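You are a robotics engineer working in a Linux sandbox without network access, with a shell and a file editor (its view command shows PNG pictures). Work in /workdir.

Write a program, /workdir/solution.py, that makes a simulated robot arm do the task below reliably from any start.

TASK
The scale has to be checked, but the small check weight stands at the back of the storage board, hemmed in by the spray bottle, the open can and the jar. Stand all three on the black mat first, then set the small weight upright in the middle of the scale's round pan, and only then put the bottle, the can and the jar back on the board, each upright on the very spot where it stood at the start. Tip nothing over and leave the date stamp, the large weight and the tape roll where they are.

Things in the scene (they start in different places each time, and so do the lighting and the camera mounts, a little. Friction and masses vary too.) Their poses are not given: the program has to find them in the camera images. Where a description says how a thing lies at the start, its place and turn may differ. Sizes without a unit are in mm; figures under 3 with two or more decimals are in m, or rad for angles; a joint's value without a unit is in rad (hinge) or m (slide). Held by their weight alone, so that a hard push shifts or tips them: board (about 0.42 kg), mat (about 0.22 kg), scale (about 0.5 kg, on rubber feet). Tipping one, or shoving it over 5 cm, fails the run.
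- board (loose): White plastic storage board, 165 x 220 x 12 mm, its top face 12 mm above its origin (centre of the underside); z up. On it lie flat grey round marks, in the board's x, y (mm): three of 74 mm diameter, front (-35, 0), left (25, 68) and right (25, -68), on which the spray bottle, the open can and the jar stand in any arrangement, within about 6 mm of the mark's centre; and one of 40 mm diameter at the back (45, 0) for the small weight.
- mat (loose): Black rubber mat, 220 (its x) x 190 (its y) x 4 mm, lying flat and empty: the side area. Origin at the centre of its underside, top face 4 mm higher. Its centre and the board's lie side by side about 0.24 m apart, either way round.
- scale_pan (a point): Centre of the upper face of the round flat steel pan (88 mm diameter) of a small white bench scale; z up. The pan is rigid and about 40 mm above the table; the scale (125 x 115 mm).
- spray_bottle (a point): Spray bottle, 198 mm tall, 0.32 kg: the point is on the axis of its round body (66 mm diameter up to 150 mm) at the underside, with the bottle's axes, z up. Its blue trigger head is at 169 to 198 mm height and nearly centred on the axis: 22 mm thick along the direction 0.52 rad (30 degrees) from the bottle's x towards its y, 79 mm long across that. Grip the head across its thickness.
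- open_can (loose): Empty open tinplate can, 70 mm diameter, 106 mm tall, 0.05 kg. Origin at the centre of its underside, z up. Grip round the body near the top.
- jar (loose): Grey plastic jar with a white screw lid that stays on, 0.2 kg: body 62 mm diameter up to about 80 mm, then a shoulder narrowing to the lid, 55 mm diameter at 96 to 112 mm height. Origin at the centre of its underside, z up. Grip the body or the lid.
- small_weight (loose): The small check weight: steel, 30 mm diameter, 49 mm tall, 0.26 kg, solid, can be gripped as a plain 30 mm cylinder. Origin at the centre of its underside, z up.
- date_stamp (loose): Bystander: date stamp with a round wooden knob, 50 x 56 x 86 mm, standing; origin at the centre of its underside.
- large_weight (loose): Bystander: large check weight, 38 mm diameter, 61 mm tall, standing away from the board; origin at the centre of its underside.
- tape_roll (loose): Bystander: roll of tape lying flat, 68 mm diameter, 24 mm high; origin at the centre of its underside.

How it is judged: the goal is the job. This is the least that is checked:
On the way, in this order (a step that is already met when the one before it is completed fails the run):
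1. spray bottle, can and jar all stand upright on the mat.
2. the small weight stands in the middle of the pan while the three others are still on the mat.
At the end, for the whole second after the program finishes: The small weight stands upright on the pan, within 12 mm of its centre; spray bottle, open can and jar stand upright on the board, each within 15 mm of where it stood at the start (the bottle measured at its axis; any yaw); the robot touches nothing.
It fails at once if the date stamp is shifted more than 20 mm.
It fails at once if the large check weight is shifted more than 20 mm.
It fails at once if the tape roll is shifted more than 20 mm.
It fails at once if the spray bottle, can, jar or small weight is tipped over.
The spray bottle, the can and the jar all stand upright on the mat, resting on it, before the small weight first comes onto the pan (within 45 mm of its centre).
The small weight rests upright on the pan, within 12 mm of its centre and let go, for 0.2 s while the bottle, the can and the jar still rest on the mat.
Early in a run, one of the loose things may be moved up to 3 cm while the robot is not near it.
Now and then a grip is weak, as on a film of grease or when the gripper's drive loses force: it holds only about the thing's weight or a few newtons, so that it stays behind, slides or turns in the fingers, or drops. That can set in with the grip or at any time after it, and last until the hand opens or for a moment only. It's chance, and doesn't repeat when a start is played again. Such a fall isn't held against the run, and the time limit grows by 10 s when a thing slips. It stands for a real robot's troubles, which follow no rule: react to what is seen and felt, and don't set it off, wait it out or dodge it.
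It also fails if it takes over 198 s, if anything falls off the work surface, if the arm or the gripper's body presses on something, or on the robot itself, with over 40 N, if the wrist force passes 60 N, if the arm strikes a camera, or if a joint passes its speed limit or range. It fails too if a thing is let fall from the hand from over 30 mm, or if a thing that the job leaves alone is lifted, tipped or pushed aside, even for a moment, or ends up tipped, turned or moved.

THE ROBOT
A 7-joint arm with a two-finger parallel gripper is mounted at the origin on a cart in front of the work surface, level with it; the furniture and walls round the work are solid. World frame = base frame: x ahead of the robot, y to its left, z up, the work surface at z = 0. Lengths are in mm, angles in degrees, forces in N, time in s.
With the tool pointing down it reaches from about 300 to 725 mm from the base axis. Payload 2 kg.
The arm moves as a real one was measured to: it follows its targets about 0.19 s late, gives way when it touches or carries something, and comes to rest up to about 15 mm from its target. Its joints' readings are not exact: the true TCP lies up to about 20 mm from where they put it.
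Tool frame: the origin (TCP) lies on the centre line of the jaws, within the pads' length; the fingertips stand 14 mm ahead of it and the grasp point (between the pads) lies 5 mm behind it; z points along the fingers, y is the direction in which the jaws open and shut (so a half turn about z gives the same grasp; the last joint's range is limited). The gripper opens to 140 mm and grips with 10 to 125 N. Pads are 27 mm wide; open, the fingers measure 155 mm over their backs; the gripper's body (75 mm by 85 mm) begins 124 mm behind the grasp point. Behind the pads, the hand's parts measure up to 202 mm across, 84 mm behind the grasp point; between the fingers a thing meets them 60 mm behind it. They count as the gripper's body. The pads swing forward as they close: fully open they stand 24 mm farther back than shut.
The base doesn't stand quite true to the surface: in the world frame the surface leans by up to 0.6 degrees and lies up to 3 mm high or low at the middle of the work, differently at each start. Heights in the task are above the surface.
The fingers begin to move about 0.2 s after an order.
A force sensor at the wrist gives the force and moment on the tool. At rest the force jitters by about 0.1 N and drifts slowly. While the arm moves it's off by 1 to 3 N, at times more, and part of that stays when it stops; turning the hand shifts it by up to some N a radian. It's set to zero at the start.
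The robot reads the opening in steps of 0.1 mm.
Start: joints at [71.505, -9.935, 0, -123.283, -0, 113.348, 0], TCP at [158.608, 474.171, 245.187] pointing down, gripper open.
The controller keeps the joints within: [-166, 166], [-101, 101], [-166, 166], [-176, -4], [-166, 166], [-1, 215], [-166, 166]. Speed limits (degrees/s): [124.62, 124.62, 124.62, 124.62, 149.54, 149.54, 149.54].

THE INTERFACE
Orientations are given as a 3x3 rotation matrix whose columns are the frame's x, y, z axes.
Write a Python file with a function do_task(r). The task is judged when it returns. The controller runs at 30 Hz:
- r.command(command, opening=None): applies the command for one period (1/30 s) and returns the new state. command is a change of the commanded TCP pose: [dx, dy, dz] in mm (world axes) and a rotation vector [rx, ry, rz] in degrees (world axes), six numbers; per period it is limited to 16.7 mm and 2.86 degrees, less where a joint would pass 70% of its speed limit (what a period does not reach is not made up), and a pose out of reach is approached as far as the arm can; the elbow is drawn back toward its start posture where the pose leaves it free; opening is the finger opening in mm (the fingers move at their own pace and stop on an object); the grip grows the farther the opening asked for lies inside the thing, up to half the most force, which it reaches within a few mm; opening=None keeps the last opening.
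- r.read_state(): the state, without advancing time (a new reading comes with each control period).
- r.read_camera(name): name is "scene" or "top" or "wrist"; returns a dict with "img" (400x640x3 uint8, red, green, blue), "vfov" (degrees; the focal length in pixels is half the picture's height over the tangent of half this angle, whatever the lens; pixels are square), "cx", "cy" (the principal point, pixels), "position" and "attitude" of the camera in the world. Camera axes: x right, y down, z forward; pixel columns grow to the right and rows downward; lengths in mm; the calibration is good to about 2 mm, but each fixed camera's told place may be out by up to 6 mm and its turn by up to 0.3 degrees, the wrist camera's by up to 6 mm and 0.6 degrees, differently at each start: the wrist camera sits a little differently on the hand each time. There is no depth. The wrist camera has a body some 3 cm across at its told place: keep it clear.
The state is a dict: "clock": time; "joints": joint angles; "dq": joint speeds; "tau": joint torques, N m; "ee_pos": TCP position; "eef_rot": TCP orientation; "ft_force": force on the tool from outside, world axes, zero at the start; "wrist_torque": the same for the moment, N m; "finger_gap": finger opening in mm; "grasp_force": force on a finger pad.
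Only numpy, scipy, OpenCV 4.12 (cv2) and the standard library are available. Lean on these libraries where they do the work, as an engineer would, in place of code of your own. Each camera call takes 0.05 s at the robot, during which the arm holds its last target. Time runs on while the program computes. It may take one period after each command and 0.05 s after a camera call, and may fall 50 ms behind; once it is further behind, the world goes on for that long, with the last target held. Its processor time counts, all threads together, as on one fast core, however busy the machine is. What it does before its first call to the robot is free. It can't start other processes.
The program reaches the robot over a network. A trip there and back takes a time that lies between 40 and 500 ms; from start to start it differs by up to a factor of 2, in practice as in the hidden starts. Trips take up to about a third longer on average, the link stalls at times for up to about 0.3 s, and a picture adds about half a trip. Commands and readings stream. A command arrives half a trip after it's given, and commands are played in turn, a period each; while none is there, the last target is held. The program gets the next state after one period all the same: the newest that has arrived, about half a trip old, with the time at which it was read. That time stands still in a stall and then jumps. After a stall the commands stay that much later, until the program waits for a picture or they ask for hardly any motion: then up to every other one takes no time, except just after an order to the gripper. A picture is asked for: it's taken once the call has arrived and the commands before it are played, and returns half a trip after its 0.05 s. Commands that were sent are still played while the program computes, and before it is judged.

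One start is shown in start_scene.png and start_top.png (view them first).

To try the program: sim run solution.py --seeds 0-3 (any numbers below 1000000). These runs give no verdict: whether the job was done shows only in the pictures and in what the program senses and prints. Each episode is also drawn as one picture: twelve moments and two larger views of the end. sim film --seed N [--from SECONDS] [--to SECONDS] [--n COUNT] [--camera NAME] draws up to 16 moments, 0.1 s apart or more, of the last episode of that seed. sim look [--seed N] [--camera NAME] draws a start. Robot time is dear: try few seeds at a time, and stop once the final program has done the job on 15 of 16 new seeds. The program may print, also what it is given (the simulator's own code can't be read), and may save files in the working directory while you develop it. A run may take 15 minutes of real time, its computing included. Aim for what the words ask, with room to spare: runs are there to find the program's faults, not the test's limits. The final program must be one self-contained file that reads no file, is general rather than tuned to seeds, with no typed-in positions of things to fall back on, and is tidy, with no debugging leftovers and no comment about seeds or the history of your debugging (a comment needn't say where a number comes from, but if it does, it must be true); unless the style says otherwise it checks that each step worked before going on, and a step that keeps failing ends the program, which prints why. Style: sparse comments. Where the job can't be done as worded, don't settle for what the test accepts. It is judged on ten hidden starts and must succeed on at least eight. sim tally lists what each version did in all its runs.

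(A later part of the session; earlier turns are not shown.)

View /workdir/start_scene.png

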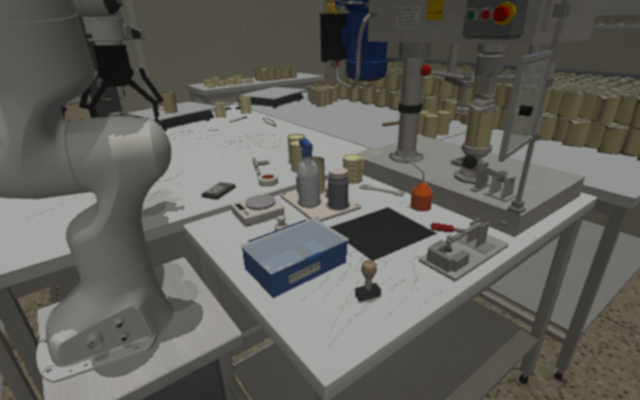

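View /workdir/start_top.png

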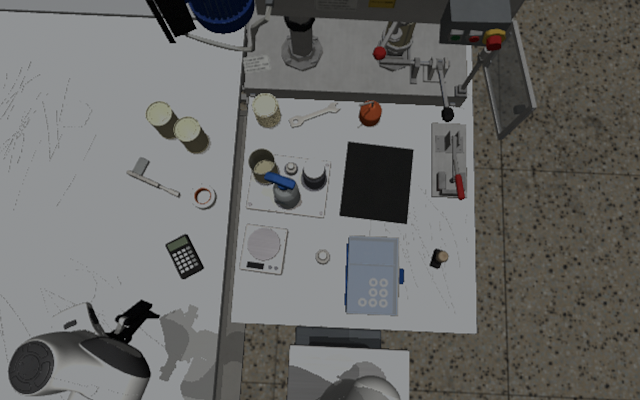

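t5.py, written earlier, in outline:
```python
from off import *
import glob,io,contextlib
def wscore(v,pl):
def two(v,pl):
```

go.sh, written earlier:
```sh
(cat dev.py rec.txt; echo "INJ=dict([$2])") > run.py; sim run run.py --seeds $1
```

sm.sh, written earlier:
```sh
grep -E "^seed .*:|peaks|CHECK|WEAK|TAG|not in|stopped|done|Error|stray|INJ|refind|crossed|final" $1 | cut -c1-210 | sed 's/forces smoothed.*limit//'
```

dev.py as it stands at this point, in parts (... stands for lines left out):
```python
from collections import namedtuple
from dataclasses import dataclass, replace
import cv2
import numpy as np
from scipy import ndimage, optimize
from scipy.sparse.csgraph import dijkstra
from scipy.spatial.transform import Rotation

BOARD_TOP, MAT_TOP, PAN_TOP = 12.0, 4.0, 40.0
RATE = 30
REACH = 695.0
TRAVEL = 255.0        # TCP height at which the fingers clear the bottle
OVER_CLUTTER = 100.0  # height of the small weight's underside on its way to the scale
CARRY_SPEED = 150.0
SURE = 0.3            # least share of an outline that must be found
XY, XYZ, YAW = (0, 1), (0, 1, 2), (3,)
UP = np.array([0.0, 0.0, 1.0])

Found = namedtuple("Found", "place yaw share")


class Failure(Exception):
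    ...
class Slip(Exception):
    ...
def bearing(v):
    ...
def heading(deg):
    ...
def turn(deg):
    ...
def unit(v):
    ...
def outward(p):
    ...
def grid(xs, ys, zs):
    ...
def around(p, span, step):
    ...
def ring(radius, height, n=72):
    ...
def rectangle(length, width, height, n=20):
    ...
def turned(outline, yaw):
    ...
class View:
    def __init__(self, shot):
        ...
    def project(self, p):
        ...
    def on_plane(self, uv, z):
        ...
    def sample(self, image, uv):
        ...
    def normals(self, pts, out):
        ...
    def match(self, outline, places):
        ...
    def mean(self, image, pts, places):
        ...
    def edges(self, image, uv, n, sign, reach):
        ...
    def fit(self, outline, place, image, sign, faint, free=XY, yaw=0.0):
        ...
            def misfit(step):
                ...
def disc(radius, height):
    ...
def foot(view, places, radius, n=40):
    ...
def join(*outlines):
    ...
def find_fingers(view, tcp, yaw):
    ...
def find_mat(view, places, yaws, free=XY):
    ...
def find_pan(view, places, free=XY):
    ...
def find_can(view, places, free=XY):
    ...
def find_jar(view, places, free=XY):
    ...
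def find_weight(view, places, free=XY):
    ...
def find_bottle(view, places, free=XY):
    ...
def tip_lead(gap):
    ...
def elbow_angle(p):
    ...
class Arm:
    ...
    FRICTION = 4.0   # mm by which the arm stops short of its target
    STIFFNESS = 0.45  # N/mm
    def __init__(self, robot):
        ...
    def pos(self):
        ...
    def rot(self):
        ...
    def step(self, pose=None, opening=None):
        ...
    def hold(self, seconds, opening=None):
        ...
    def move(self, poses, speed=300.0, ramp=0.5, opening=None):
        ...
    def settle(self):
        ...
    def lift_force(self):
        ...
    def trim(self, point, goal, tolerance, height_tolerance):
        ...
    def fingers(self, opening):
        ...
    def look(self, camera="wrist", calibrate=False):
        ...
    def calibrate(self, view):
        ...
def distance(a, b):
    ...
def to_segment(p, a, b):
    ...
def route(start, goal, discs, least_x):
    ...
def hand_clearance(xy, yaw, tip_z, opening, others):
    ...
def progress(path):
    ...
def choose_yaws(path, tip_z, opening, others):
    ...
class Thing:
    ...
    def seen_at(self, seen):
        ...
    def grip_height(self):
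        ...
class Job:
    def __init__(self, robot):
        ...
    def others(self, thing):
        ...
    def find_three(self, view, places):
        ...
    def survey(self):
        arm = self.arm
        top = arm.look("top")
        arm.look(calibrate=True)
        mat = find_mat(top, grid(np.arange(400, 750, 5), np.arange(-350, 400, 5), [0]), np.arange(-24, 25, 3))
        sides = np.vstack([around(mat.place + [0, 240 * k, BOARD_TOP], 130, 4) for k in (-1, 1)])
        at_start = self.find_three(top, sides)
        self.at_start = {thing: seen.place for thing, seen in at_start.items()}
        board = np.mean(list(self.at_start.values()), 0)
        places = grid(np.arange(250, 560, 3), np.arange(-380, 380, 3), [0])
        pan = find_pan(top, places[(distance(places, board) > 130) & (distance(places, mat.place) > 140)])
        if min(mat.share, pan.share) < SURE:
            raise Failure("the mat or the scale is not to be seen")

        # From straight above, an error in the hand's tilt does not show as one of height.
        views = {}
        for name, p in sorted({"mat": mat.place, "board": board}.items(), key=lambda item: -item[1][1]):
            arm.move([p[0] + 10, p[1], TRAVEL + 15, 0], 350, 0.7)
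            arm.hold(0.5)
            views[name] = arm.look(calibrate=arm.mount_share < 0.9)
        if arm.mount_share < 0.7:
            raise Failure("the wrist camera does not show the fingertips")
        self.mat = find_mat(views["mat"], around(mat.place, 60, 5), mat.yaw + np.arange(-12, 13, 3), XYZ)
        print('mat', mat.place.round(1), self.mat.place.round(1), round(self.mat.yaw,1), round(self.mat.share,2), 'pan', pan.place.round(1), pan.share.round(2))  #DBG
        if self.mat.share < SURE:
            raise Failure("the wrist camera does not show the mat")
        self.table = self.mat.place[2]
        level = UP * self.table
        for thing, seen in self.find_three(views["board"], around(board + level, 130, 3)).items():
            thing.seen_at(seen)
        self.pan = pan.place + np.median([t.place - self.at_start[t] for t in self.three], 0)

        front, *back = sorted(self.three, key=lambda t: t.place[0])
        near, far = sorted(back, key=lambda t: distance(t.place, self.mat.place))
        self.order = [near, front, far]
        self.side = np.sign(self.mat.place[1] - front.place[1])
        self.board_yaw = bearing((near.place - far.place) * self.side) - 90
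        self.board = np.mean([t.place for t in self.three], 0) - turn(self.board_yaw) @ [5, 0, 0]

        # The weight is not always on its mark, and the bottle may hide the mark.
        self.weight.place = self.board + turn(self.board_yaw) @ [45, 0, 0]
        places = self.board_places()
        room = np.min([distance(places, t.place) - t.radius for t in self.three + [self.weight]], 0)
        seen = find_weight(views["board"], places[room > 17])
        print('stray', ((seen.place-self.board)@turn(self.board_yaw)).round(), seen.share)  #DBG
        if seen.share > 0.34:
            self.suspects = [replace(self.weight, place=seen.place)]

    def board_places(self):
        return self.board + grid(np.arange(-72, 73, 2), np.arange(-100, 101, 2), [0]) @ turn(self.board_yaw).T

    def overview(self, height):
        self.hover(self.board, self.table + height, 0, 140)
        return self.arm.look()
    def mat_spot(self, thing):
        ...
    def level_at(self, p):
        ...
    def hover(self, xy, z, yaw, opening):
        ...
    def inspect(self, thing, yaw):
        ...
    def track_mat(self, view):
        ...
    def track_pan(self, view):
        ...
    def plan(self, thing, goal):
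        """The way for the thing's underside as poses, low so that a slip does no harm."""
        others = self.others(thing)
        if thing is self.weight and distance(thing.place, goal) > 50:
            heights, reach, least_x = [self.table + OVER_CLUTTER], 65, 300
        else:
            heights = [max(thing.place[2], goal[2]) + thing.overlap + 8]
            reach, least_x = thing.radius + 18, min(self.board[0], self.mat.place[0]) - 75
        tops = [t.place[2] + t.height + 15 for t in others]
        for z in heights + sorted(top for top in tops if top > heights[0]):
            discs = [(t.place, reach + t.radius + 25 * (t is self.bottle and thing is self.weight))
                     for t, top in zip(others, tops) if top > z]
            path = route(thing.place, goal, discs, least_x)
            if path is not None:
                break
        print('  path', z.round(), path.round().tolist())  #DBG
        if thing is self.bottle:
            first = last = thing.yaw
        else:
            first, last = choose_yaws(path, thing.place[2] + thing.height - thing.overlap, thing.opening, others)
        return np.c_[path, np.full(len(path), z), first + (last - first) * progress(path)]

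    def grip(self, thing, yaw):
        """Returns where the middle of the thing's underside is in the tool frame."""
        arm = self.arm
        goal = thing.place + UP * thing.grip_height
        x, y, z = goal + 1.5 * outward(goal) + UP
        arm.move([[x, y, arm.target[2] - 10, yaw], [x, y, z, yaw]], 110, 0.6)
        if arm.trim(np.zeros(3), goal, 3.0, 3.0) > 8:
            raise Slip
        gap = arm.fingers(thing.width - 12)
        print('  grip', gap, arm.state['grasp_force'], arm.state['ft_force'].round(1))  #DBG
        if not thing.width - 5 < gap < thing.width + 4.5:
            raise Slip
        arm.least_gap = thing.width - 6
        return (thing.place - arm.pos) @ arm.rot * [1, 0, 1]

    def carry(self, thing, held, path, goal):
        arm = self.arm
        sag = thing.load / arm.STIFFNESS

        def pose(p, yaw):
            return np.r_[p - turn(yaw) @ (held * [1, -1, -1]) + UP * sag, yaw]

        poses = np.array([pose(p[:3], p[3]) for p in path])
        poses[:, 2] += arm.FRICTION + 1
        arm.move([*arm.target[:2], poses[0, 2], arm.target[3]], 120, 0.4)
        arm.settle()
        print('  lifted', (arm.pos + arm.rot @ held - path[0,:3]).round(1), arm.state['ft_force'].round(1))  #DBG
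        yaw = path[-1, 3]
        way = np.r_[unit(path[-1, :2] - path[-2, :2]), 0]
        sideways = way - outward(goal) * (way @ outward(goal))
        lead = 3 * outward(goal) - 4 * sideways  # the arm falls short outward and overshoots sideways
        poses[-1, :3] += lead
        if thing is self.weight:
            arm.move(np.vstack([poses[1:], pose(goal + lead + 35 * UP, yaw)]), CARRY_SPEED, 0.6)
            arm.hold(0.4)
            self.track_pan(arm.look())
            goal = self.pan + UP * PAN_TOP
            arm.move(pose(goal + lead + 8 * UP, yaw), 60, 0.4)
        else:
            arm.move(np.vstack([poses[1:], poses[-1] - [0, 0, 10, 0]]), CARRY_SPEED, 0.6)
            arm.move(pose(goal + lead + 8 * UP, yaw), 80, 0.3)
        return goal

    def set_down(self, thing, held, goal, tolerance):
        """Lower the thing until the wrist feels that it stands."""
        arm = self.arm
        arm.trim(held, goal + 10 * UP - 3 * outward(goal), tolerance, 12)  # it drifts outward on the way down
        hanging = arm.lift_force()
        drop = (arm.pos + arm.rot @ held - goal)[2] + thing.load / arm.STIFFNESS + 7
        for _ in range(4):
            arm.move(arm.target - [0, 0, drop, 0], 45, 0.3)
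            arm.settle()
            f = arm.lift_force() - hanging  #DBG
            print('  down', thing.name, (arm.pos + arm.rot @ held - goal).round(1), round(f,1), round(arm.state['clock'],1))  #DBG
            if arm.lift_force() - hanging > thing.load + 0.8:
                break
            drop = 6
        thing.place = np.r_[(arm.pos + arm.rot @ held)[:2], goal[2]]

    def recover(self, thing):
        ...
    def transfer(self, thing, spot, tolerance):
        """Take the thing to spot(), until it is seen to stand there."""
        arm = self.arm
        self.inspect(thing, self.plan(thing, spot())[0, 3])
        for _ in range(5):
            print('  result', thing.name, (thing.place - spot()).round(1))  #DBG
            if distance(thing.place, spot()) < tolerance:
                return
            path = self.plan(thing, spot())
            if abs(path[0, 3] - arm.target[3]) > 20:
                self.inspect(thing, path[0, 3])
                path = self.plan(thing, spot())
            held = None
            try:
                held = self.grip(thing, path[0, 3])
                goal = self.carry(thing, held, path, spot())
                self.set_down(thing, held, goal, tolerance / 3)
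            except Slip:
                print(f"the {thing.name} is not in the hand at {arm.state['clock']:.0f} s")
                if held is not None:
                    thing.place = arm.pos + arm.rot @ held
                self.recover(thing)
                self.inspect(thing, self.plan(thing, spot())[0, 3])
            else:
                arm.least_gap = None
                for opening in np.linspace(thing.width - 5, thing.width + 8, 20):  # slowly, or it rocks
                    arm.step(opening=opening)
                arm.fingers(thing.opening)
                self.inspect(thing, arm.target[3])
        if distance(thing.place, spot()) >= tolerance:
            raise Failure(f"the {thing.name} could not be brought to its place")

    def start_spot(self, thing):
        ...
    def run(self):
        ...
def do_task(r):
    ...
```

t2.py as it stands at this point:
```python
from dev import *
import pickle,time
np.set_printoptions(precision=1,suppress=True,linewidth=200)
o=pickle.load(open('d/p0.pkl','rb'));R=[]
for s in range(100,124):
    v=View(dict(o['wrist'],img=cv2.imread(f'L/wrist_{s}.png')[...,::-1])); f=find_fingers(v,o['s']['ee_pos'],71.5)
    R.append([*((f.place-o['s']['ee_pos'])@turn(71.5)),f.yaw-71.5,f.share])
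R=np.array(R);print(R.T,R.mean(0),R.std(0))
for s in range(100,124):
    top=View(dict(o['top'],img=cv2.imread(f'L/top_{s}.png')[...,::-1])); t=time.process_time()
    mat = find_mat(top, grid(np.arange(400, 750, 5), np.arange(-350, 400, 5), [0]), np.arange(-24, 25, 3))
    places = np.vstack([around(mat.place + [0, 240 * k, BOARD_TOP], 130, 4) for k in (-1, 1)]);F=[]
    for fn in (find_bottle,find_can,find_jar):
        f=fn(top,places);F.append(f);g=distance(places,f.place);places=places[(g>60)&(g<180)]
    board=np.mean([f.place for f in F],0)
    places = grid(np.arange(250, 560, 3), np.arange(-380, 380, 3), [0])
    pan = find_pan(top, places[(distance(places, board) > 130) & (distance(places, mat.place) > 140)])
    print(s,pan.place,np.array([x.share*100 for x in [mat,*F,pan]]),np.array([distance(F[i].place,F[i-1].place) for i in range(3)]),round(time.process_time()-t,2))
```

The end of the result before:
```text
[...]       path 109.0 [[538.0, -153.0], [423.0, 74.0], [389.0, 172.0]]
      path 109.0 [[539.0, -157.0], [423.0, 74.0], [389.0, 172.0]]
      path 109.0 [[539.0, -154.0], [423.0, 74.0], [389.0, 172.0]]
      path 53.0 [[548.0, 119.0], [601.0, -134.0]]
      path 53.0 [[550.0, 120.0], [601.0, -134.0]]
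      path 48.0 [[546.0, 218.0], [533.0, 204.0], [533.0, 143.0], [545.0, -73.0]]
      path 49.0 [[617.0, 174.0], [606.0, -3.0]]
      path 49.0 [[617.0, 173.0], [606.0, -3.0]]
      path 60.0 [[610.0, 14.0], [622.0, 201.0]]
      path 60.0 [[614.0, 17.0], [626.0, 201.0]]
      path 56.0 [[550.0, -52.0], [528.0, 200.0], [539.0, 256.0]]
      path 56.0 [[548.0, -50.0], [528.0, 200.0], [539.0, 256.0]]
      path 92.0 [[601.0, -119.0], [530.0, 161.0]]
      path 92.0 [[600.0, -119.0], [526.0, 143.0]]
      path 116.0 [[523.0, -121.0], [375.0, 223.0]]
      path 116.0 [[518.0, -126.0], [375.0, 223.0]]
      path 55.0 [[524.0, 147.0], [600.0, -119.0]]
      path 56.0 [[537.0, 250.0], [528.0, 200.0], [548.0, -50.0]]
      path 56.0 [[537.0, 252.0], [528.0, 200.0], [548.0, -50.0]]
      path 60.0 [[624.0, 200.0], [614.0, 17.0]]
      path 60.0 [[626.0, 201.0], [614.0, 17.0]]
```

```bash
cd /workdir; python3 -c "
import cv2,numpy as np
ims=[cv2.imread(f'pics/{n}.png') for n in ('film_19_11','film_21_141','film_19_12','film_20_124')]
cv2.imwrite('m.png',np.hstack([cv2.resize(i[790:1030,810:1080],None,fx=1.8,fy=1.8,interpolation=cv2.INTER_CUBIC) for i in ims]))"; grep -E "result small|^seed" o3.txt | head -30
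```

View /workdir/m.png

```text
seed 11: ran (116.32 s, 2.06 s of it while the program computed)
      result small weight [277.3 -14.  -28. ]
      result small weight [ 1.6 -0.7  0. ]
seed 12: ran (129.16 s, 1.82 s of it while the program computed)
      result small weight [125.8 271.5 -28. ]
      result small weight [-3.3 -0.2  0. ]
seed 11 drawn, picture: /workdir/pics/film_19_11.png
seed 12 drawn, picture: /workdir/pics/film_19_12.png
seed 124: ran (127.78 s, 2.23 s of it while the program computed)
      result small weight [ 148.3 -324.6  -28. ]
      result small weight [ 149.4 -326.   -28. ]
      result small weight [ 5.3 -0.2  0. ]
seed 124 drawn, picture: /workdir/pics/film_20_124.png
seed 141: ran (117.32 s, 2.0 s of it while the program computed)
      result small weight [ 142.7 -348.5  -28. ]
      result small weight [2.6 2.  0. ]
seed 141 drawn, picture: /workdir/pics/film_21_141.png
```

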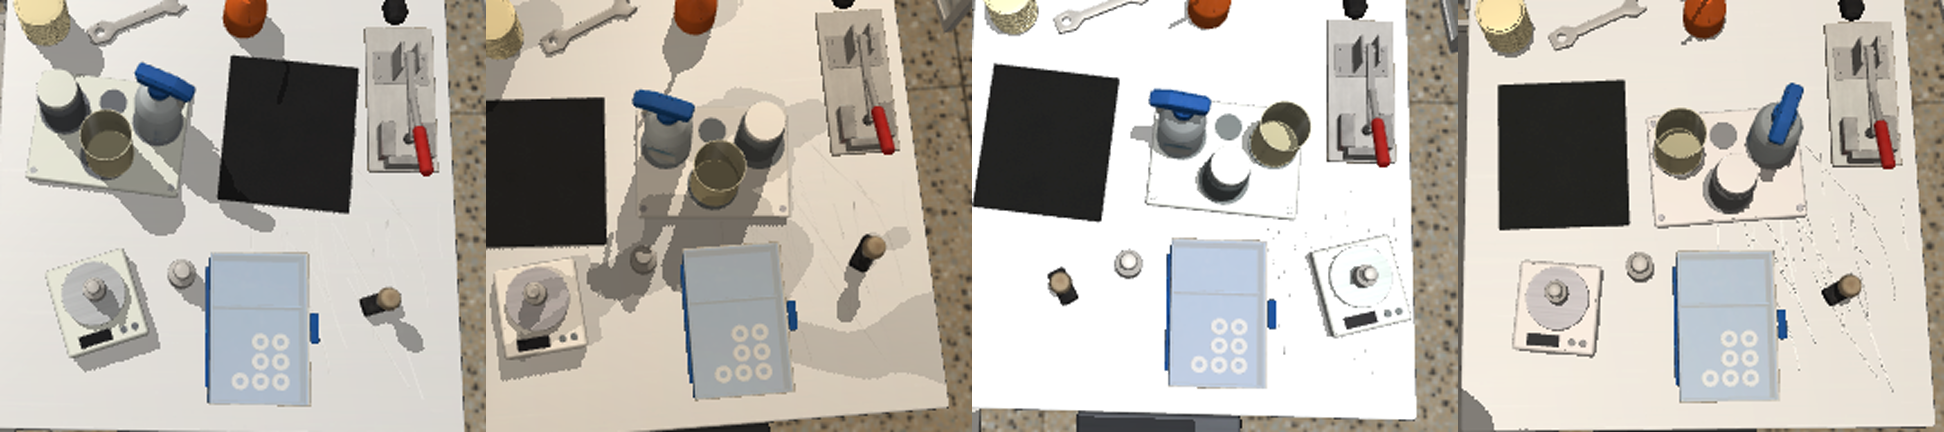

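```bash
cd /workdir; python3 - <<'E'
s=open('dev.py').read()
def rep(a,b):
    global s
    assert s.count(a)>=1,a
    s=s.replace(a,b)
def between(a,b,new):
    global s
    i=s.index(a); j=s.index(b,i); s=s[:i]+new+s[j:]
rep("if not thing.width - 5 < gap < thing.width + 4.5:",'if not thing.width - 5 < gap < thing.width + 4.5 or arm.state["grasp_force"] < FIRM:')
rep("SURE = 0.3 ","FIRM = 15.0           # N on a pad, below which a grip is taken anew\nSURE = 0.3 ")
rep('''        arm.move([*arm.target[:2], poses[0, 2], arm.target[3]], 120, 0.4)
        arm.settle()
''','''        standing = arm.target
        arm.move([*standing[:2], poses[0, 2], standing[3]], 120, 0.4)
        arm.settle()
        if arm.state["grasp_force"] < FIRM:
            arm.move(standing - [0, 0, 5, 0], 100, 0.4)
            arm.settle()
            raise Slip
''')
rep('''                print(f"the {thing.name} is not in the hand at {arm.state['clock']:.0f} s")
''','''                arm.least_gap = None
                print(f"the {thing.name} is not held at {arm.state['clock']:.0f} s")
''')
between('''        room = np.min([distance(places''',"    def board_places",'''        places = places[np.min([distance(places, t.place) - t.radius for t in self.three], 0) > 17]
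        near_mark = distance(places, self.weight.place) < 32
        for zone in (near_mark, ~near_mark):
            seen = find_weight(views["board"], places[zone])
            print('stray', ((seen.place-self.board)@turn(self.board_yaw)).round(), seen.share)  #DBG
            if seen.share > 0.34 and distance(seen.place, self.weight.place) > 12:
                self.suspects.append(replace(self.weight, place=seen.place))

''')
open('dev.py','w').write(s)
E
sed -i 's/not in|/not held|/' sm.sh
sh go.sh 13-15 "(1,92),(3,105),(6,125),(8,100)" > o4.txt; sh sm.sh o4.txt
python3 - <<'E'
from t5 import *
c0=pickle.load(open('d/p0.pkl','rb'))['top'];ims=[]
for s in (137,211,215,124,131):
    top=View(dict(c0,img=cv2.imread(f'L/top_{s}.png')[...,::-1]))
    mat = find_mat(top, grid(np.arange(400, 750, 5), np.arange(-350, 400, 5), [0]), np.arange(-24, 25, 3))
    F,b,yaw,pl=three(top,np.vstack([around(mat.place + [0, 240 * k, BOARD_TOP], 130, 4) for k in (-1, 1)]))
    u=top.project(b+60*UP).astype(int)-48; im=cv2.resize(top.rgb[u[1]:u[1]+96,u[0]:u[0]+96,::-1]*1.4,None,fx=4,fy=4,interpolation=cv2.INTER_CUBIC).clip(0,255).astype('u1')
    for o,f in zip((rectangle(73,22,186,4),ring(34,106,16),ring(27,112,16)),F):
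        for q in top.project(turned(o,f.yaw)[0]+f.place): cv2.circle(im,tuple(((q-u+.5)*4).astype(int)),1,(0,0,255),-1)
    ims.append(im)
cv2.imwrite('m.png',np.hstack(ims))
E
```

View /workdir/m.png

```text
seed 13: ran (23.72 s, 1.16 s of it while the program computed)
  peaks (): {'wrist_N': 6.43, 'joint_speed': 0.37}
    stray [43. -2.  0.] 0.45531904898741943
    stray [-60.  90.   0.] 0.25856399752483417
    INJECTED 1
    the jar is not held at 15 s
      refind Found(place=array([705.94015534, 127.37111513,  14.04846069]), yaw=np.float64(0.0), share=np.float32(0.1388889)) [653.86489908 177.77840666  14.04846069]
      refind Found(place=array([726.80260624, 119.09387539,  14.04846069]), yaw=np.float64(0.0), share=np.float32(0.29166666)) [653.86489908 177.77840666  14.04846069]
      crossed [770.9381895  109.13838418 -93.06285376] 10.048460693826483
    stopped: the jar slipped and is not to be seen standing
    WEAK 10 [(14.4, 0.0, 57.8), (14.4, 0.0, 58.0), (14.4, 0.0, 58.0), (14.4, 0.0, 58.0), (14.5, 0.0, 58.0), (14.5, 0.0, 58.0), (14.6, 0.0, 58.0), (14.6, 0.0, 58.0), (14.6, 0.0, 54.0), (14.7, 0.0, 48.1)]
    CHECK T=19 [(1.3, 0.98), (0.0, 0.69), (15.2, 0.33)] weight 30.1 0.17
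    TAG 81342
seed 14: ran (23.02 s, 1.06 s of it while the program computed)
  peaks (): {'wrist_N': 8.64, 'joint_speed': 0.39}
    stray [ 31. -16.   0.] 0.376445672534031
    stray [-59.  87.   0.] 0.21180991069134325
    INJECTED 1
    the can is not held at 14 s
      refind Found(place=array([545.18597408, 158.0875054 ,  14.99869712]), yaw=np.float64(0.0), share=np.float32(0.11647575)) [625.43093561 161.79425886  14.99869712]
      refind Found(place=array([555.09268675,  94.48508854,  14.99869712]), yaw=np.float64(0.0), share=np.float32(0.16114879)) [625.43093561 161.79425886  14.99869712]
      crossed [535.11788692 138.01052489 156.24612375] 14.998697119190009
    stopped: the can slipped and is not to be seen standing
    WEAK 11 [(14.1, 22.5, 69.0), (14.1, 0.0, 72.6), (14.2, 0.0, 72.9), (14.2, 0.0, 73.0), (14.2, 0.0, 73.0), (14.2, 0.0, 73.0), (14.3, 0.0, 73.0), (14.3, 0.0, 73.0), (14.4, 0.0, 73.0), (14.4, 0.0, 72.1), (14.4,
    CHECK T=18 [(0.9, 0.92), (25.0, 1.0), (0.0, 1.0)] weight 25.4 0.17
    TAG 43268
seed 15: ran (23.12 s, 1.06 s of it while the program computed)
  peaks (): {'wrist_N': 7.99, 'joint_speed': 0.57}
    stray [51. -5.  0.] 0.5383969709749179
    stray [ 63. -30.   0.] 0.212832345744258
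    INJECTED 1
    the can is not held at 14 s
      refind Found(place=array([716.03729994,  -3.98292061,  11.2057509 ]), yaw=np.float64(0.0), share=np.float32(0.34060404)) [654.08197147 -63.5180564   11.2057509 ]
      refind Found(place=array([733.30927897,  -7.36793089,  11.2057509 ]), yaw=np.float64(0.0), share=np.float32(0.33034)) [654.08197147 -63.5180564   11.2057509 ]
      crossed [777.253065    11.94891178 -89.09926603] 7.205750897547448
    stopped: the can slipped and is not to be seen standing
    WEAK 11 [(13.5, 20.5, 69.0), (13.5, 20.5, 69.0), (13.6, 0.0, 73.0), (13.6, 0.0, 73.0), (13.6, 0.0, 73.0), (13.7, 0.0, 73.0), (13.7, 0.0, 73.0), (13.7, 0.0, 73.0), (13.8, 0.0, 73.0), (13.8, 0.0, 67.1), (13.8
    CHECK T=18 [(1.6, 0.92), (28.3, 1.0), (0.2, 0.8)] weight 37.6 0.1
    TAG 50827
seed 13 drawn, picture: /workdir/pics/film_24_13.png
seed 14 drawn, picture: /workdir/pics/film_24_14.png
seed 15 drawn, picture: /workdir/pics/film_24_15.png
```

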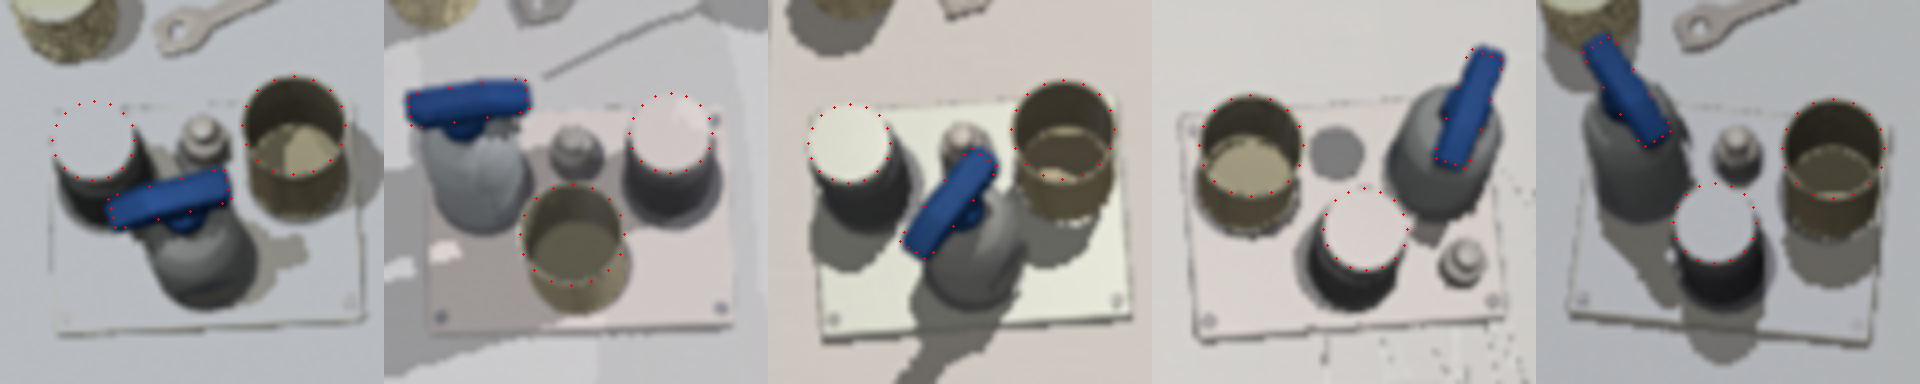

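```bash
cd /workdir; python3 -c "
import cv2,numpy as np
ims=[cv2.imread(f'pics/film_24_{n}.png') for n in (13,14,15)]
cv2.imwrite('m.png',np.hstack([cv2.resize(i[760:1000,790:1080],None,fx=2,fy=2,interpolation=cv2.INTER_CUBIC) for i in ims]))"; sim film --seed 15 --from 13.2 --to 14.7 --n 12; grep -E "path" o4.txt
```

View /workdir/m.png

```text
picture: /workdir/pics/part_4_15.png
      path 49.0 [[636.0, -8.0], [654.0, 174.0]]
      path 49.0 [[635.0, -8.0], [654.0, 174.0]]
      path 51.0 [[600.0, -14.0], [627.0, 163.0]]
      path 51.0 [[600.0, -11.0], [627.0, 163.0]]
      path 47.0 [[638.0, 107.0], [652.0, -109.0]]
      path 47.0 [[636.0, 108.0], [652.0, -109.0]]
```

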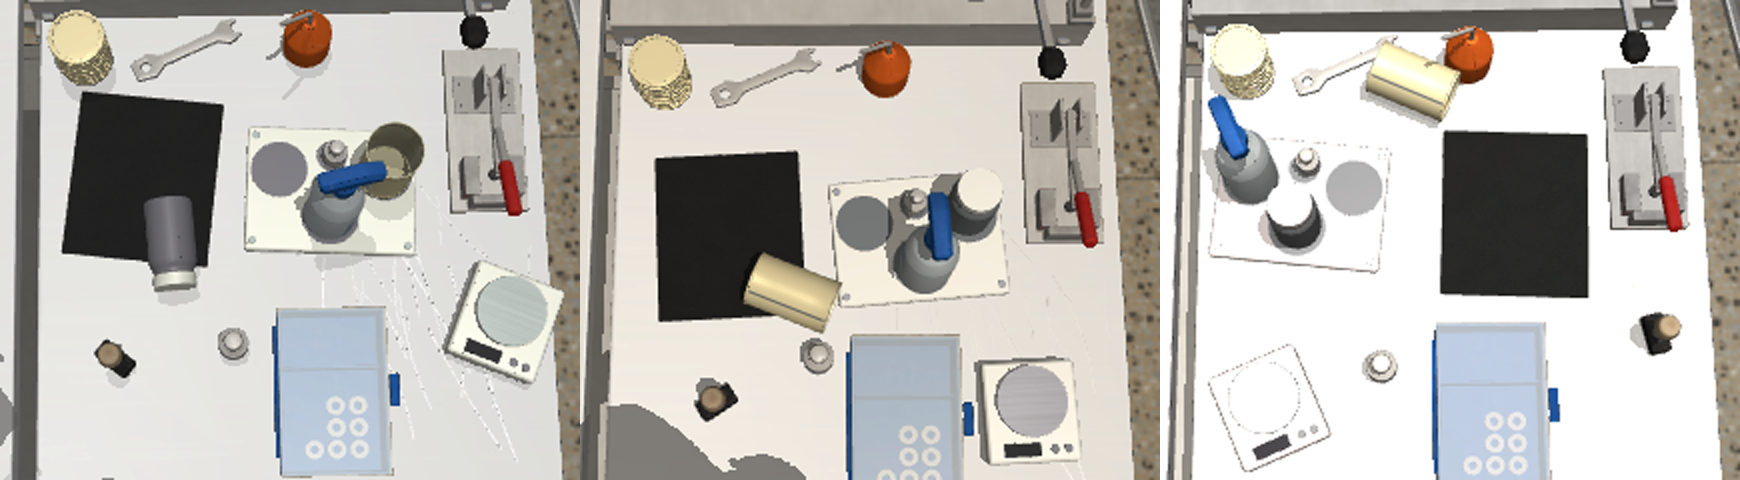

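View /workdir/pics/part_4_15.png

```bash
cd /workdir; python3 -c "
import pickle,numpy as np
np.set_printoptions(precision=1,suppress=True)
for tag,a,b in (('50827',13.2,14.6),('81342',14.1,15.3),('76795',55.6,57.2)):
  log,p=pickle.load(open(f'd/r_{tag}.pkl','rb'))
  for c,o,s in log[::2]:
    if a<s['clock']<b: print(round(s['clock'],2),s['ee_pos'],round(s['finger_gap'],1),round(s['grasp_force'],1),s['ft_force'])
  print()"
```

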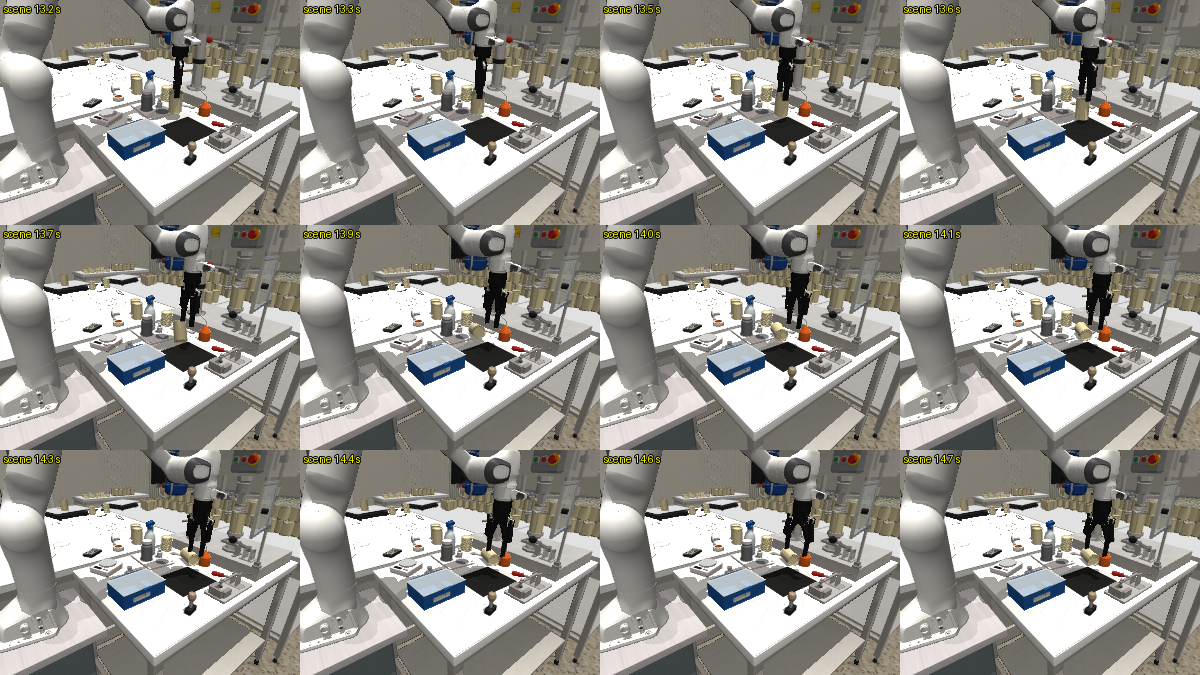

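```text
13.25 [648.9  19.9 143.6] 66.6 65.7 [ 1.  -1.3  0.3]
13.31 [649.1  11.3 143.6] 66.6 65.7 [ 1.2 -0.4  0.5]
13.39 [649.2  -0.9 143.6] 66.6 65.7 [-0.8  0.4 -2.1]
13.46 [649.1 -10.6 143.6] 66.6 65.7 [-0.8 -0.2 -0.4]
13.47 [649.1 -13.  143.6] 69.0 20.5 [ 0.1 -1.2 -1.1]
13.59 [648.8 -30.2 143.9] 73.0 0.0 [ 0.4 -1.  -2. ]
13.65 [648.8 -38.9 144.3] 73.0 0.0 [ 1.   0.2 -0.3]
13.72 [648.8 -50.  145.2] 73.0 0.0 [ 1.2  0.3 -2. ]
13.79 [648.8 -59.9 146.1] 67.1 0.0 [-0.2 -0.9  0.5]
13.86 [648.6 -69.5 147.2] 58.2 0.0 [ 0.8  0.3 -0.2]
13.93 [648.5 -78.7 147.8] 58.0 0.0 [-0.6  1.2  1.6]
13.98 [648.5 -86.2 147.7] 58.0 0.0 [-0.5  0.3 -0.4]
14.05 [648.4 -93.3 146.9] 58.0 0.0 [-0.7 -0.3  0.8]
14.12 [648.  -99.2 145. ] 58.0 0.0 [ 0.2 -0.6 -0.4]
14.18 [ 647.6 -101.9  143.2] 58.0 0.0 [ 0.2 -1.4 -0.1]
14.24 [ 647.4 -103.1  141.3] 58.0 0.0 [ 0.2 -1.3  0.3]
14.32 [ 647.3 -103.   139.5] 58.0 0.0 [ 0.7 -0.8  0.1]
14.39 [ 647.6 -102.   138.5] 72.1 0.0 [0.7 0.1 0. ]
14.45 [ 647.9 -101.1  138.4] 86.6 0.0 [0.3 0.5 0.5]
14.53 [ 648.2 -100.4  138.5] 99.7 0.0 [-0.1  0.   0.5]
14.58 [ 648.5 -100.3  138.8] 100.0 0.0 [-0.1 -0.   0.2]

14.16 [647.8 113.5 156.6] 51.1 64.0 [ 0.6  0.6 -2.1]
14.22 [648.7 124.  156.8] 51.1 64.0 [ 0.4 -0.5 -2.7]
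14.29 [649.5 135.3 156.9] 51.1 64.0 [-0.3  0.5 -3.7]
14.37 [650.5 147.8 156.8] 57.8 0.0 [ 2.   0.7 -0.4]
14.43 [651.9 157.9 157.3] 58.0 0.0 [0.6 0.7 0.6]
14.48 [652.8 164.1 157.5] 58.0 0.0 [ 0.1  1.1 -0.2]
14.57 [654.2 171.6 156.7] 58.0 0.0 [1.5 1.1 0. ]
14.63 [655.  174.9 155.3] 54.0 0.0 [ 0.8  0.7 -0.2]
14.7 [655.4 176.  153.4] 43.3 0.0 [ 0.4  0.9 -0.3]
14.76 [655.8 175.7 151.9] 43.0 0.0 [0.6 0.7 0.4]
14.82 [656.3 174.8 150.7] 43.0 0.0 [-0.1  0.2  0.2]
14.89 [656.7 173.9 150. ] 43.0 0.0 [ 0.2  0.2 -0.3]
14.95 [656.8 173.3 149.5] 43.0 0.0 [0.4 0.3 0.4]
15.03 [656.5 173.1 148.3] 43.0 0.0 [0.5 0.2 0.2]
15.09 [656.1 173.  146.9] 43.0 0.0 [-0.1  0.   0.1]
15.16 [655.7 172.9 145.3] 45.3 0.0 [0.2 0.7 0.3]
15.23 [655.3 172.7 143.9] 63.2 0.0 [0.3 0.5 0.1]

55.62 [ 537.9 -152.7   53.4] 56.1 0.0 [-0.2  0.   0.2]
55.68 [ 537.9 -152.7   53.4] 39.5 0.0 [-0.2  0.1  0.2]
55.75 [ 538.5 -152.6   54. ] 27.1 62.5 [ 1.5 -0.4  0.6]
55.8 [ 538.8 -152.7   54.2] 27.1 62.5 [-0.4  0.4 -1.6]
55.8 [ 538.8 -152.7   54.2] 27.1 62.5 [-0.4  0.4 -1.6]
55.95 [ 538.8 -152.7   53.9] 28.0 46.5 [ 0.3 -0.8  0.3]
55.99 [ 538.7 -152.8   53.8] 29.6 13.1 [ 0.2 -0.  -0.3]
56.08 [ 538.7 -152.8   53.8] 29.9 7.9 [ 0.1 -0.3 -0.5]
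56.15 [ 538.7 -152.7   53.7] 29.9 7.8 [ 0.  -0.3 -0.3]
56.22 [ 538.7 -152.8   53.7] 29.9 7.8 [ 0.1 -0.2 -0.1]
56.28 [ 538.7 -152.8   53.7] 29.9 7.8 [ 0.1 -0.3 -0. ]
56.35 [ 538.7 -152.8   53.7] 29.9 7.8 [-0.1 -0.3  0.2]
56.41 [ 538.6 -152.8   53.7] 29.9 7.8 [-0.1 -0.3  0.2]
56.46 [ 538.7 -152.8   53.7] 29.9 7.8 [-0.1 -0.4  0.2]
56.55 [ 538.6 -152.8   53.7] 29.9 7.8 [-0.  -0.4  0.4]
56.61 [ 538.7 -152.8   53.7] 29.9 7.8 [ 0.  -0.4  0.4]
56.67 [ 538.7 -152.8   53.8] 29.9 7.7 [ 0.  -0.3 -0.6]
56.74 [ 539.2 -152.8   54.7] 29.9 7.5 [-0.3 -0.1 -0.6]
56.81 [ 540.3 -152.7   57.3] 29.9 7.1 [-0.8  0.1 -1.2]
56.88 [ 541.3 -152.4   62. ] 29.9 6.3 [-1.8  0.8 -1.1]
56.94 [ 542.2 -152.2   68.8] 29.9 5.0 [-0.7 -0.4 -1.6]
57.01 [ 543.  -152.    77.2] 29.3 6.6 [-0.4 -1.3 -1. ]
57.08 [ 544.  -152.1   87.6] 18.2 0.0 [ 0.  -0.1  0.5]
57.14 [ 544.5 -152.3   96.1] 18.0 0.0 [-0.7  1.1 -0.4]
```

```bash
cd /workdir; sim film --seed 15 --from 13.3 --to 14.0 --n 8 --camera wrist; sim film --seed 13 --from 14.2 --to 15.3 --n 12 --camera wrist; python3 -c "
import cv2,numpy as np
cv2.imwrite('m.png',cv2.resize(np.vstack([cv2.imread('pics/part_5_15.png'),cv2.imread('pics/part_6_13.png')]),None,fx=1.6,fy=1.6))"
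```

View /workdir/m.png

```text
picture: /workdir/pics/part_5_15.png
picture: /workdir/pics/part_6_13.png
```

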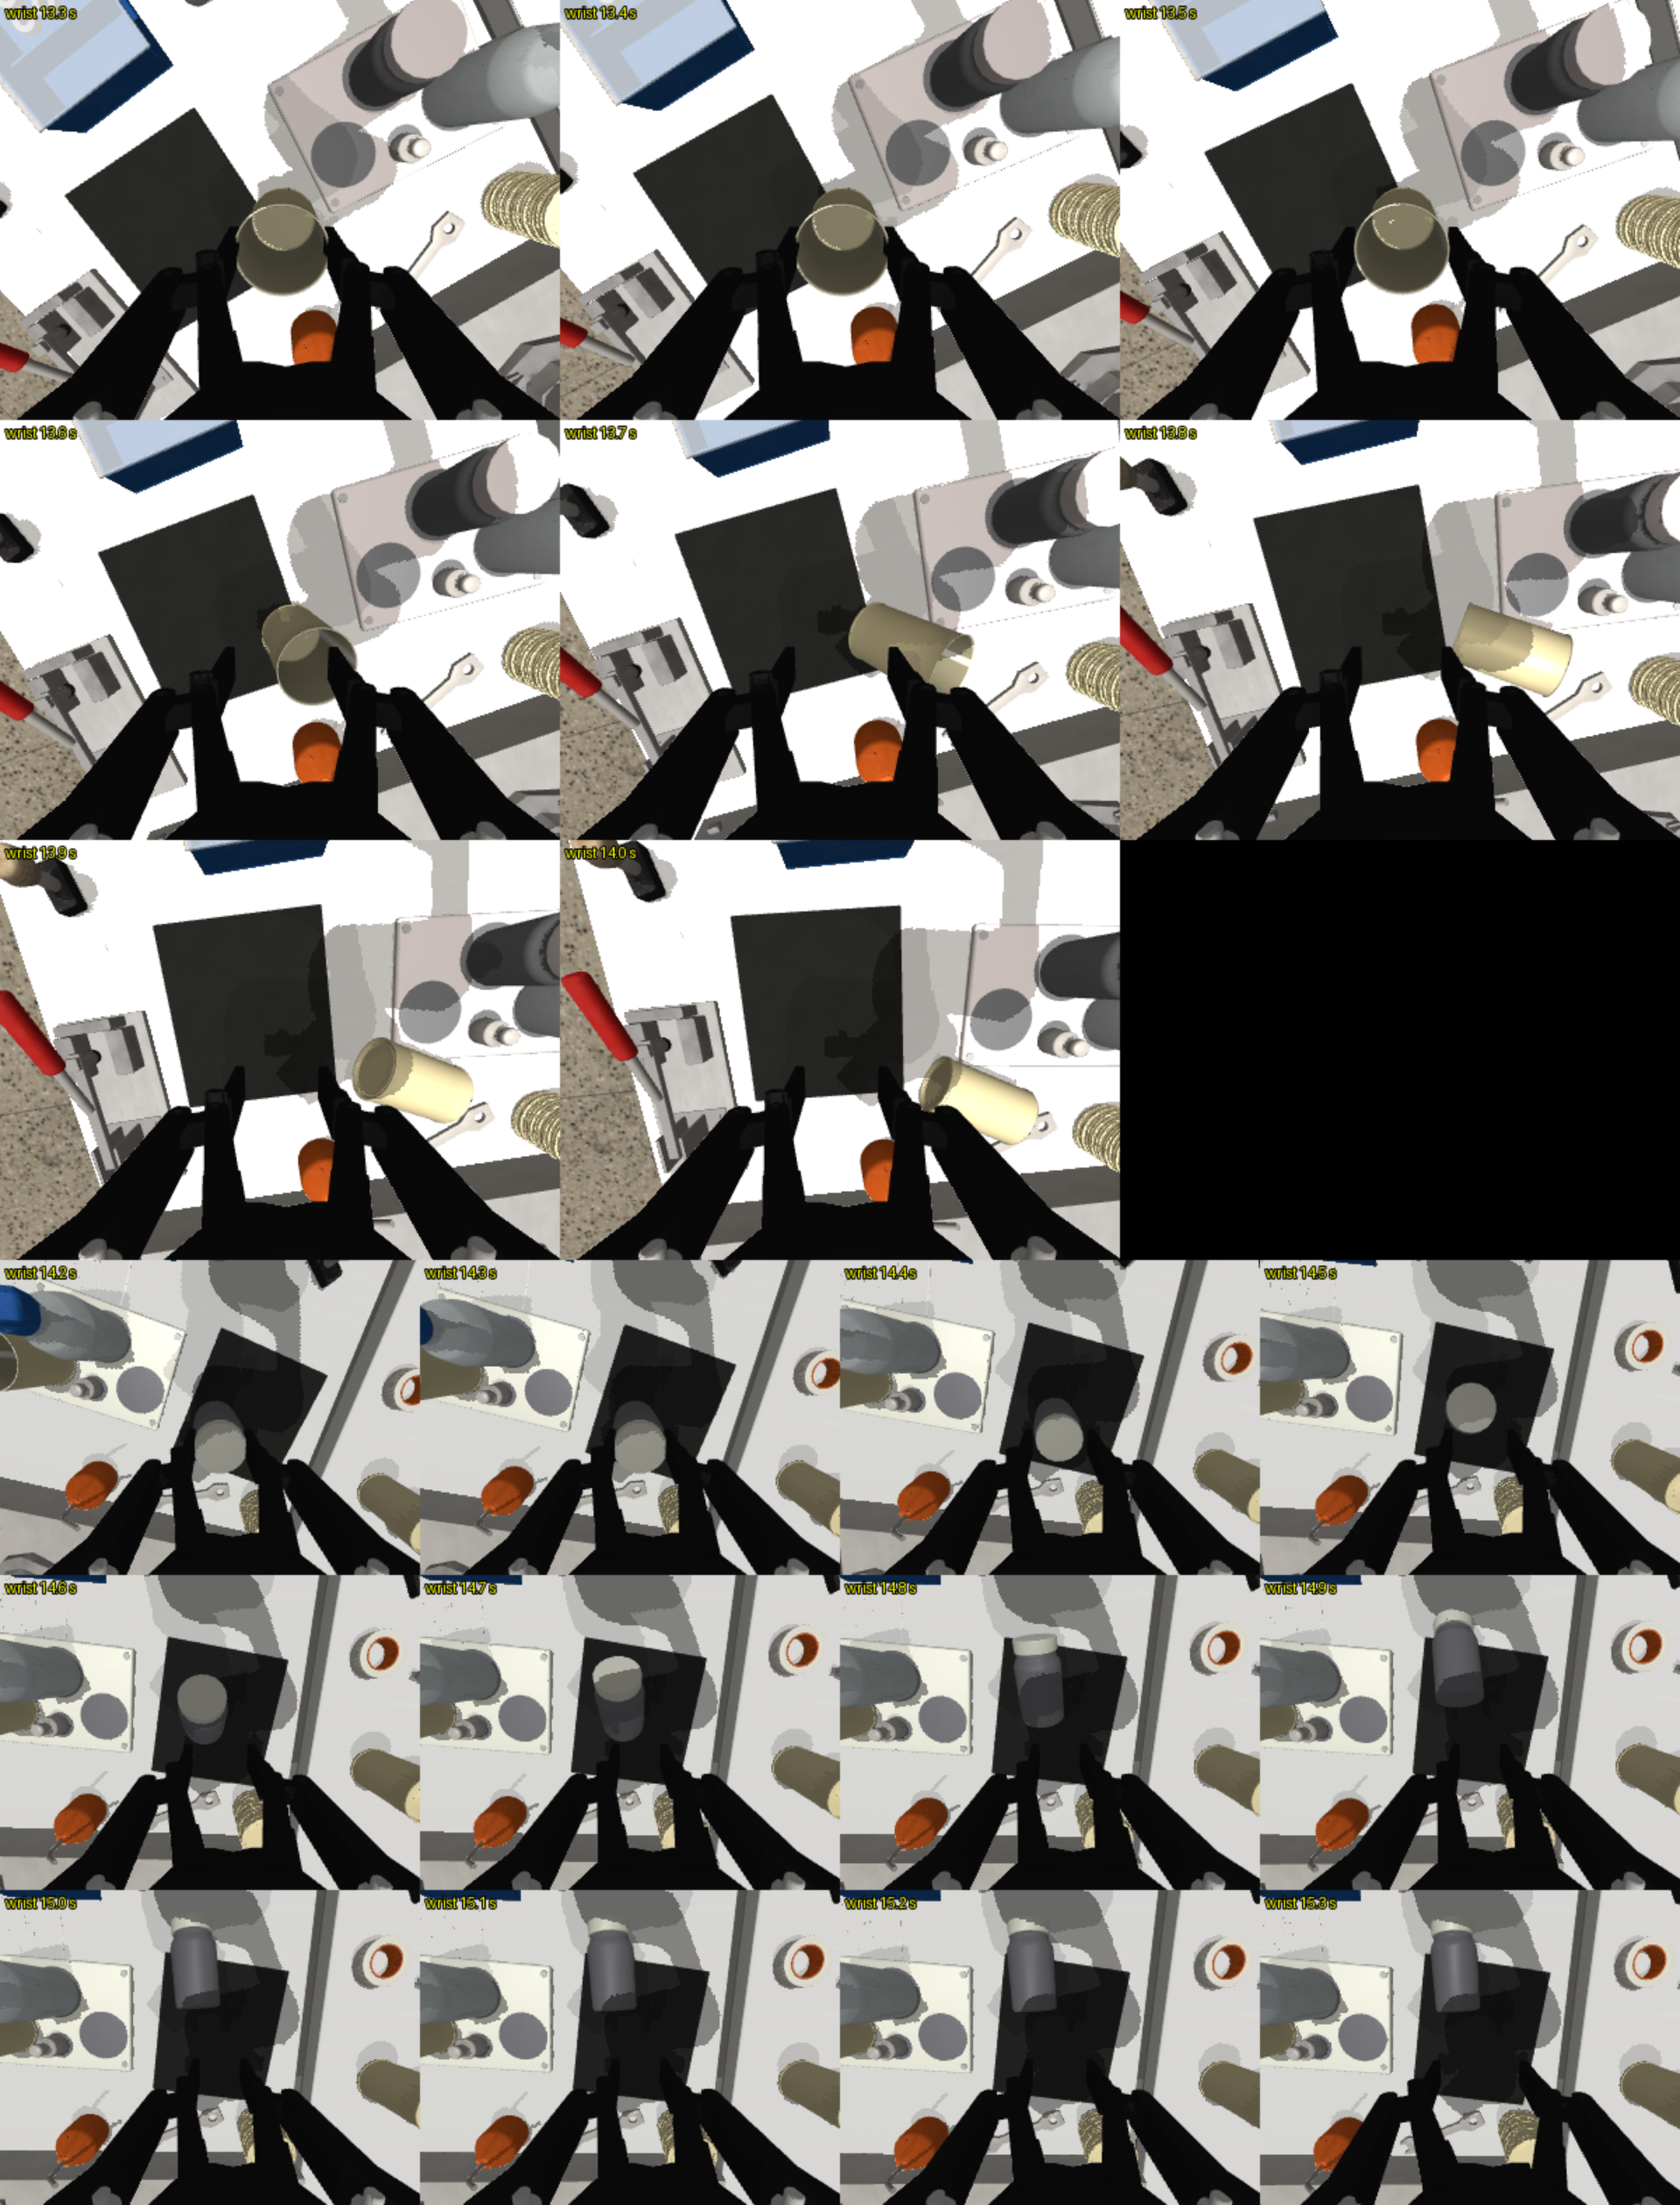

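```bash
cd /workdir; python3 - <<'E'
s=open('dev.py').read()
def rep(a,b):
    global s
    assert s.count(a)>=1,a
    s=s.replace(a,b)
def between(a,b,new):
    global s
    i=s.index(a); j=s.index(b,i); s=s[:i]+new+s[j:]
rep("+ thing.overlap + 8]","+ thing.overlap + 4]")
between("        poses = np.array([pose(p[:3]","    def set_down",'''        poses = np.array([pose(p[:3] + arm.FRICTION * UP, p[3]) for p in path])
        standing = arm.target
        trial = min(poses[0, 2], standing[2] + sag + thing.overlap + 12)
        arm.move([*standing[:2], trial, standing[3]], 120, 0.4)
        arm.settle()
        print('  lifted', (arm.pos + arm.rot @ held - path[0,:3]).round(1), arm.state['ft_force'].round(1))  #DBG
        if arm.state["grasp_force"] < FIRM:
            arm.move(standing - [0, 0, 5, 0], 100, 0.4)
            arm.settle()
            raise Slip

        yaw = path[-1, 3]
        way = np.r_[unit(path[-1, :2] - path[-2, :2]), 0]
        sideways = way - outward(goal) * (way @ outward(goal))
        lead = 3 * outward(goal) - 4 * sideways  # the arm falls short outward and overshoots sideways
        poses[0, :2] = standing[:2]
        poses[-1, :3] += lead
        if thing is self.weight:
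            arm.move(np.vstack([poses, pose(goal + lead + 25 * UP, yaw)]), CARRY_SPEED, 0.6)
            arm.hold(0.4)
            self.track_pan(arm.look())
            goal = self.pan + UP * PAN_TOP
        else:
            arm.move(np.vstack([poses, poses[-1] - [0, 0, 10, 0]]), CARRY_SPEED, 0.6)
        arm.move(pose(goal + lead + 8 * UP, yaw), 70, 0.35)
        return goal

''')
open('dev.py','w').write(s)
E
sed -i 's/a<=s.t0<a+9/a<=s.t0<a+4/; s/s.t0==a+9/s.t0==a+4/; s/o=s.o+15/o=s.o+13/' rec.txt
sh go.sh 13-15 "(1,134),(3,42),(6,150),(9,66)" > o5.txt; sh sm.sh o5.txt
```

```text
seed 13: ran (129.11 s, 1.97 s of it while the program computed)
  peaks (): {'wrist_N': 8.72, 'joint_speed': 0.63}
    stray [43. -1.  0.] 0.4587389585354536
    stray [-60.  90.   0.] 0.2589656028982548
    INJECTED 1
    INJECTED 3
    the can is not held at 42 s
      refind Found(place=array([ 652.36116238, -143.24934554,   22.06623584]), yaw=np.float64(0.0), share=np.float32(0.9444444)) [ 635.60803292 -141.83430634   22.06623584]
      refind Found(place=array([ 652.37414738, -142.63314457,   22.06623584]), yaw=np.float64(0.0), share=np.float32(0.8948375)) [ 635.60803292 -141.83430634   22.06623584]
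      crossed [ 652.32185517 -142.94533586   22.19286857] 22.066235838657203
    INJECTED 6
      final spray bottle [2.4 5.  0. ] 0.57
      final can [4.9 2.3 0. ] 0.81
      final jar [-6.9  1.1  0. ] 0.61
    done
    WEAK 14 [(15.7, 0.3, 55.2), (15.8, 0.0, 56.0), (41.5, 20.8, 69.1), (41.5, 0.0, 71.0), (41.6, 0.1, 68.6), (88.2, 0.1, 70.6), (88.2, 0.0, 71.0)]
    CHECK T=124 [(3.7, 0.98), (4.4, 0.71), (8.2, 0.84)] weight 4.7 0.44
    TAG 81342
seed 14: ran (129.03 s, 1.96 s of it while the program computed)
  peaks (): {'wrist_N': 10.92, 'joint_speed': 0.41}
    stray [ 31. -16.   0.] 0.37645490627521455
    stray [-59.  86.   0.] 0.2079507829632225
    INJECTED 1
    INJECTED 3
    the jar is not held at 41 s
      refind Found(place=array([ 625.58246182, -148.97135811,   23.089667  ]), yaw=np.float64(0.0), share=np.float32(0.65257615)) [ 620.92238496 -145.70780287   23.089667  ]
      refind Found(place=array([ 625.95515606, -148.12089028,   23.089667  ]), yaw=np.float64(0.0), share=np.float32(1.0)) [ 620.92238496 -145.70780287   23.089667  ]
      crossed [ 626.25147113 -148.52417027   21.72696686] 23.08966700085217
    INJECTED 6
      final spray bottle [0.6 2.2 0. ] 0.55
      final can [-1.7 -3.8  0. ] 0.95
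      final jar [ 1.2 -1.6  0. ] 0.89
    done
    WEAK 14 [(15.4, 0.5, 70.6), (15.5, 0.3, 71.0), (40.8, 0.0, 55.2), (40.9, 0.0, 56.0), (41.0, 0.1, 52.0), (88.2, 0.0, 55.6), (88.3, 0.1, 56.0)]
    CHECK T=124 [(2.0, 0.92), (2.0, 0.8), (0.2, 1.0)] weight 0.5 0.42
    TAG 43268
seed 15: ran (127.27 s, 1.69 s of it while the program computed)
  peaks (): {'wrist_N': 14.04, 'joint_speed': 0.55}
    stray [51. -5.  0.] 0.5330080631148745
    stray [ 63. -30.   0.] 0.21429857198782065
    INJECTED 1
    INJECTED 3
    the spray bottle is not held at 41 s
      refind Found(place=array([668.12695076, 246.77250754,  19.20591456]), yaw=np.float64(-156.33511779359932), share=np.float32(0.55)) [666.17715735 243.25003886  19.20591456]
      refind Found(place=array([666.89432808, 248.03746238,  19.20591456]), yaw=np.float64(-154.31040835610688), share=np.float32(0.6666667)) [666.17715735 243.25003886  19.20591456]
      crossed [665.7534153  246.73826737  23.41658497] 19.205914562775714
    INJECTED 6
      final spray bottle [ 2.2 -1.   0. ] 0.73
      final can [ 4.8 -3.9  0. ] 0.78
      final jar [-0.2 -5.3  0. ] 0.93
    done
    WEAK 14 [(14.8, 5.7, 69.8), (14.9, 0.9, 71.0), (14.9, 0.3, 70.1), (41.2, 19.1, 21.3), (41.3, 0.0, 22.1), (85.3, 0.0, 22.6), (85.4, 0.0, 23.0)]
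    CHECK T=123 [(2.5, 0.9), (2.8, 0.66), (4.4, 0.66)] weight 3.0 0.59
    TAG 50827
seed 13 drawn, picture: /workdir/pics/film_27_13.png
seed 14 drawn, picture: /workdir/pics/film_27_14.png
seed 15 drawn, picture: /workdir/pics/film_27_15.png
```

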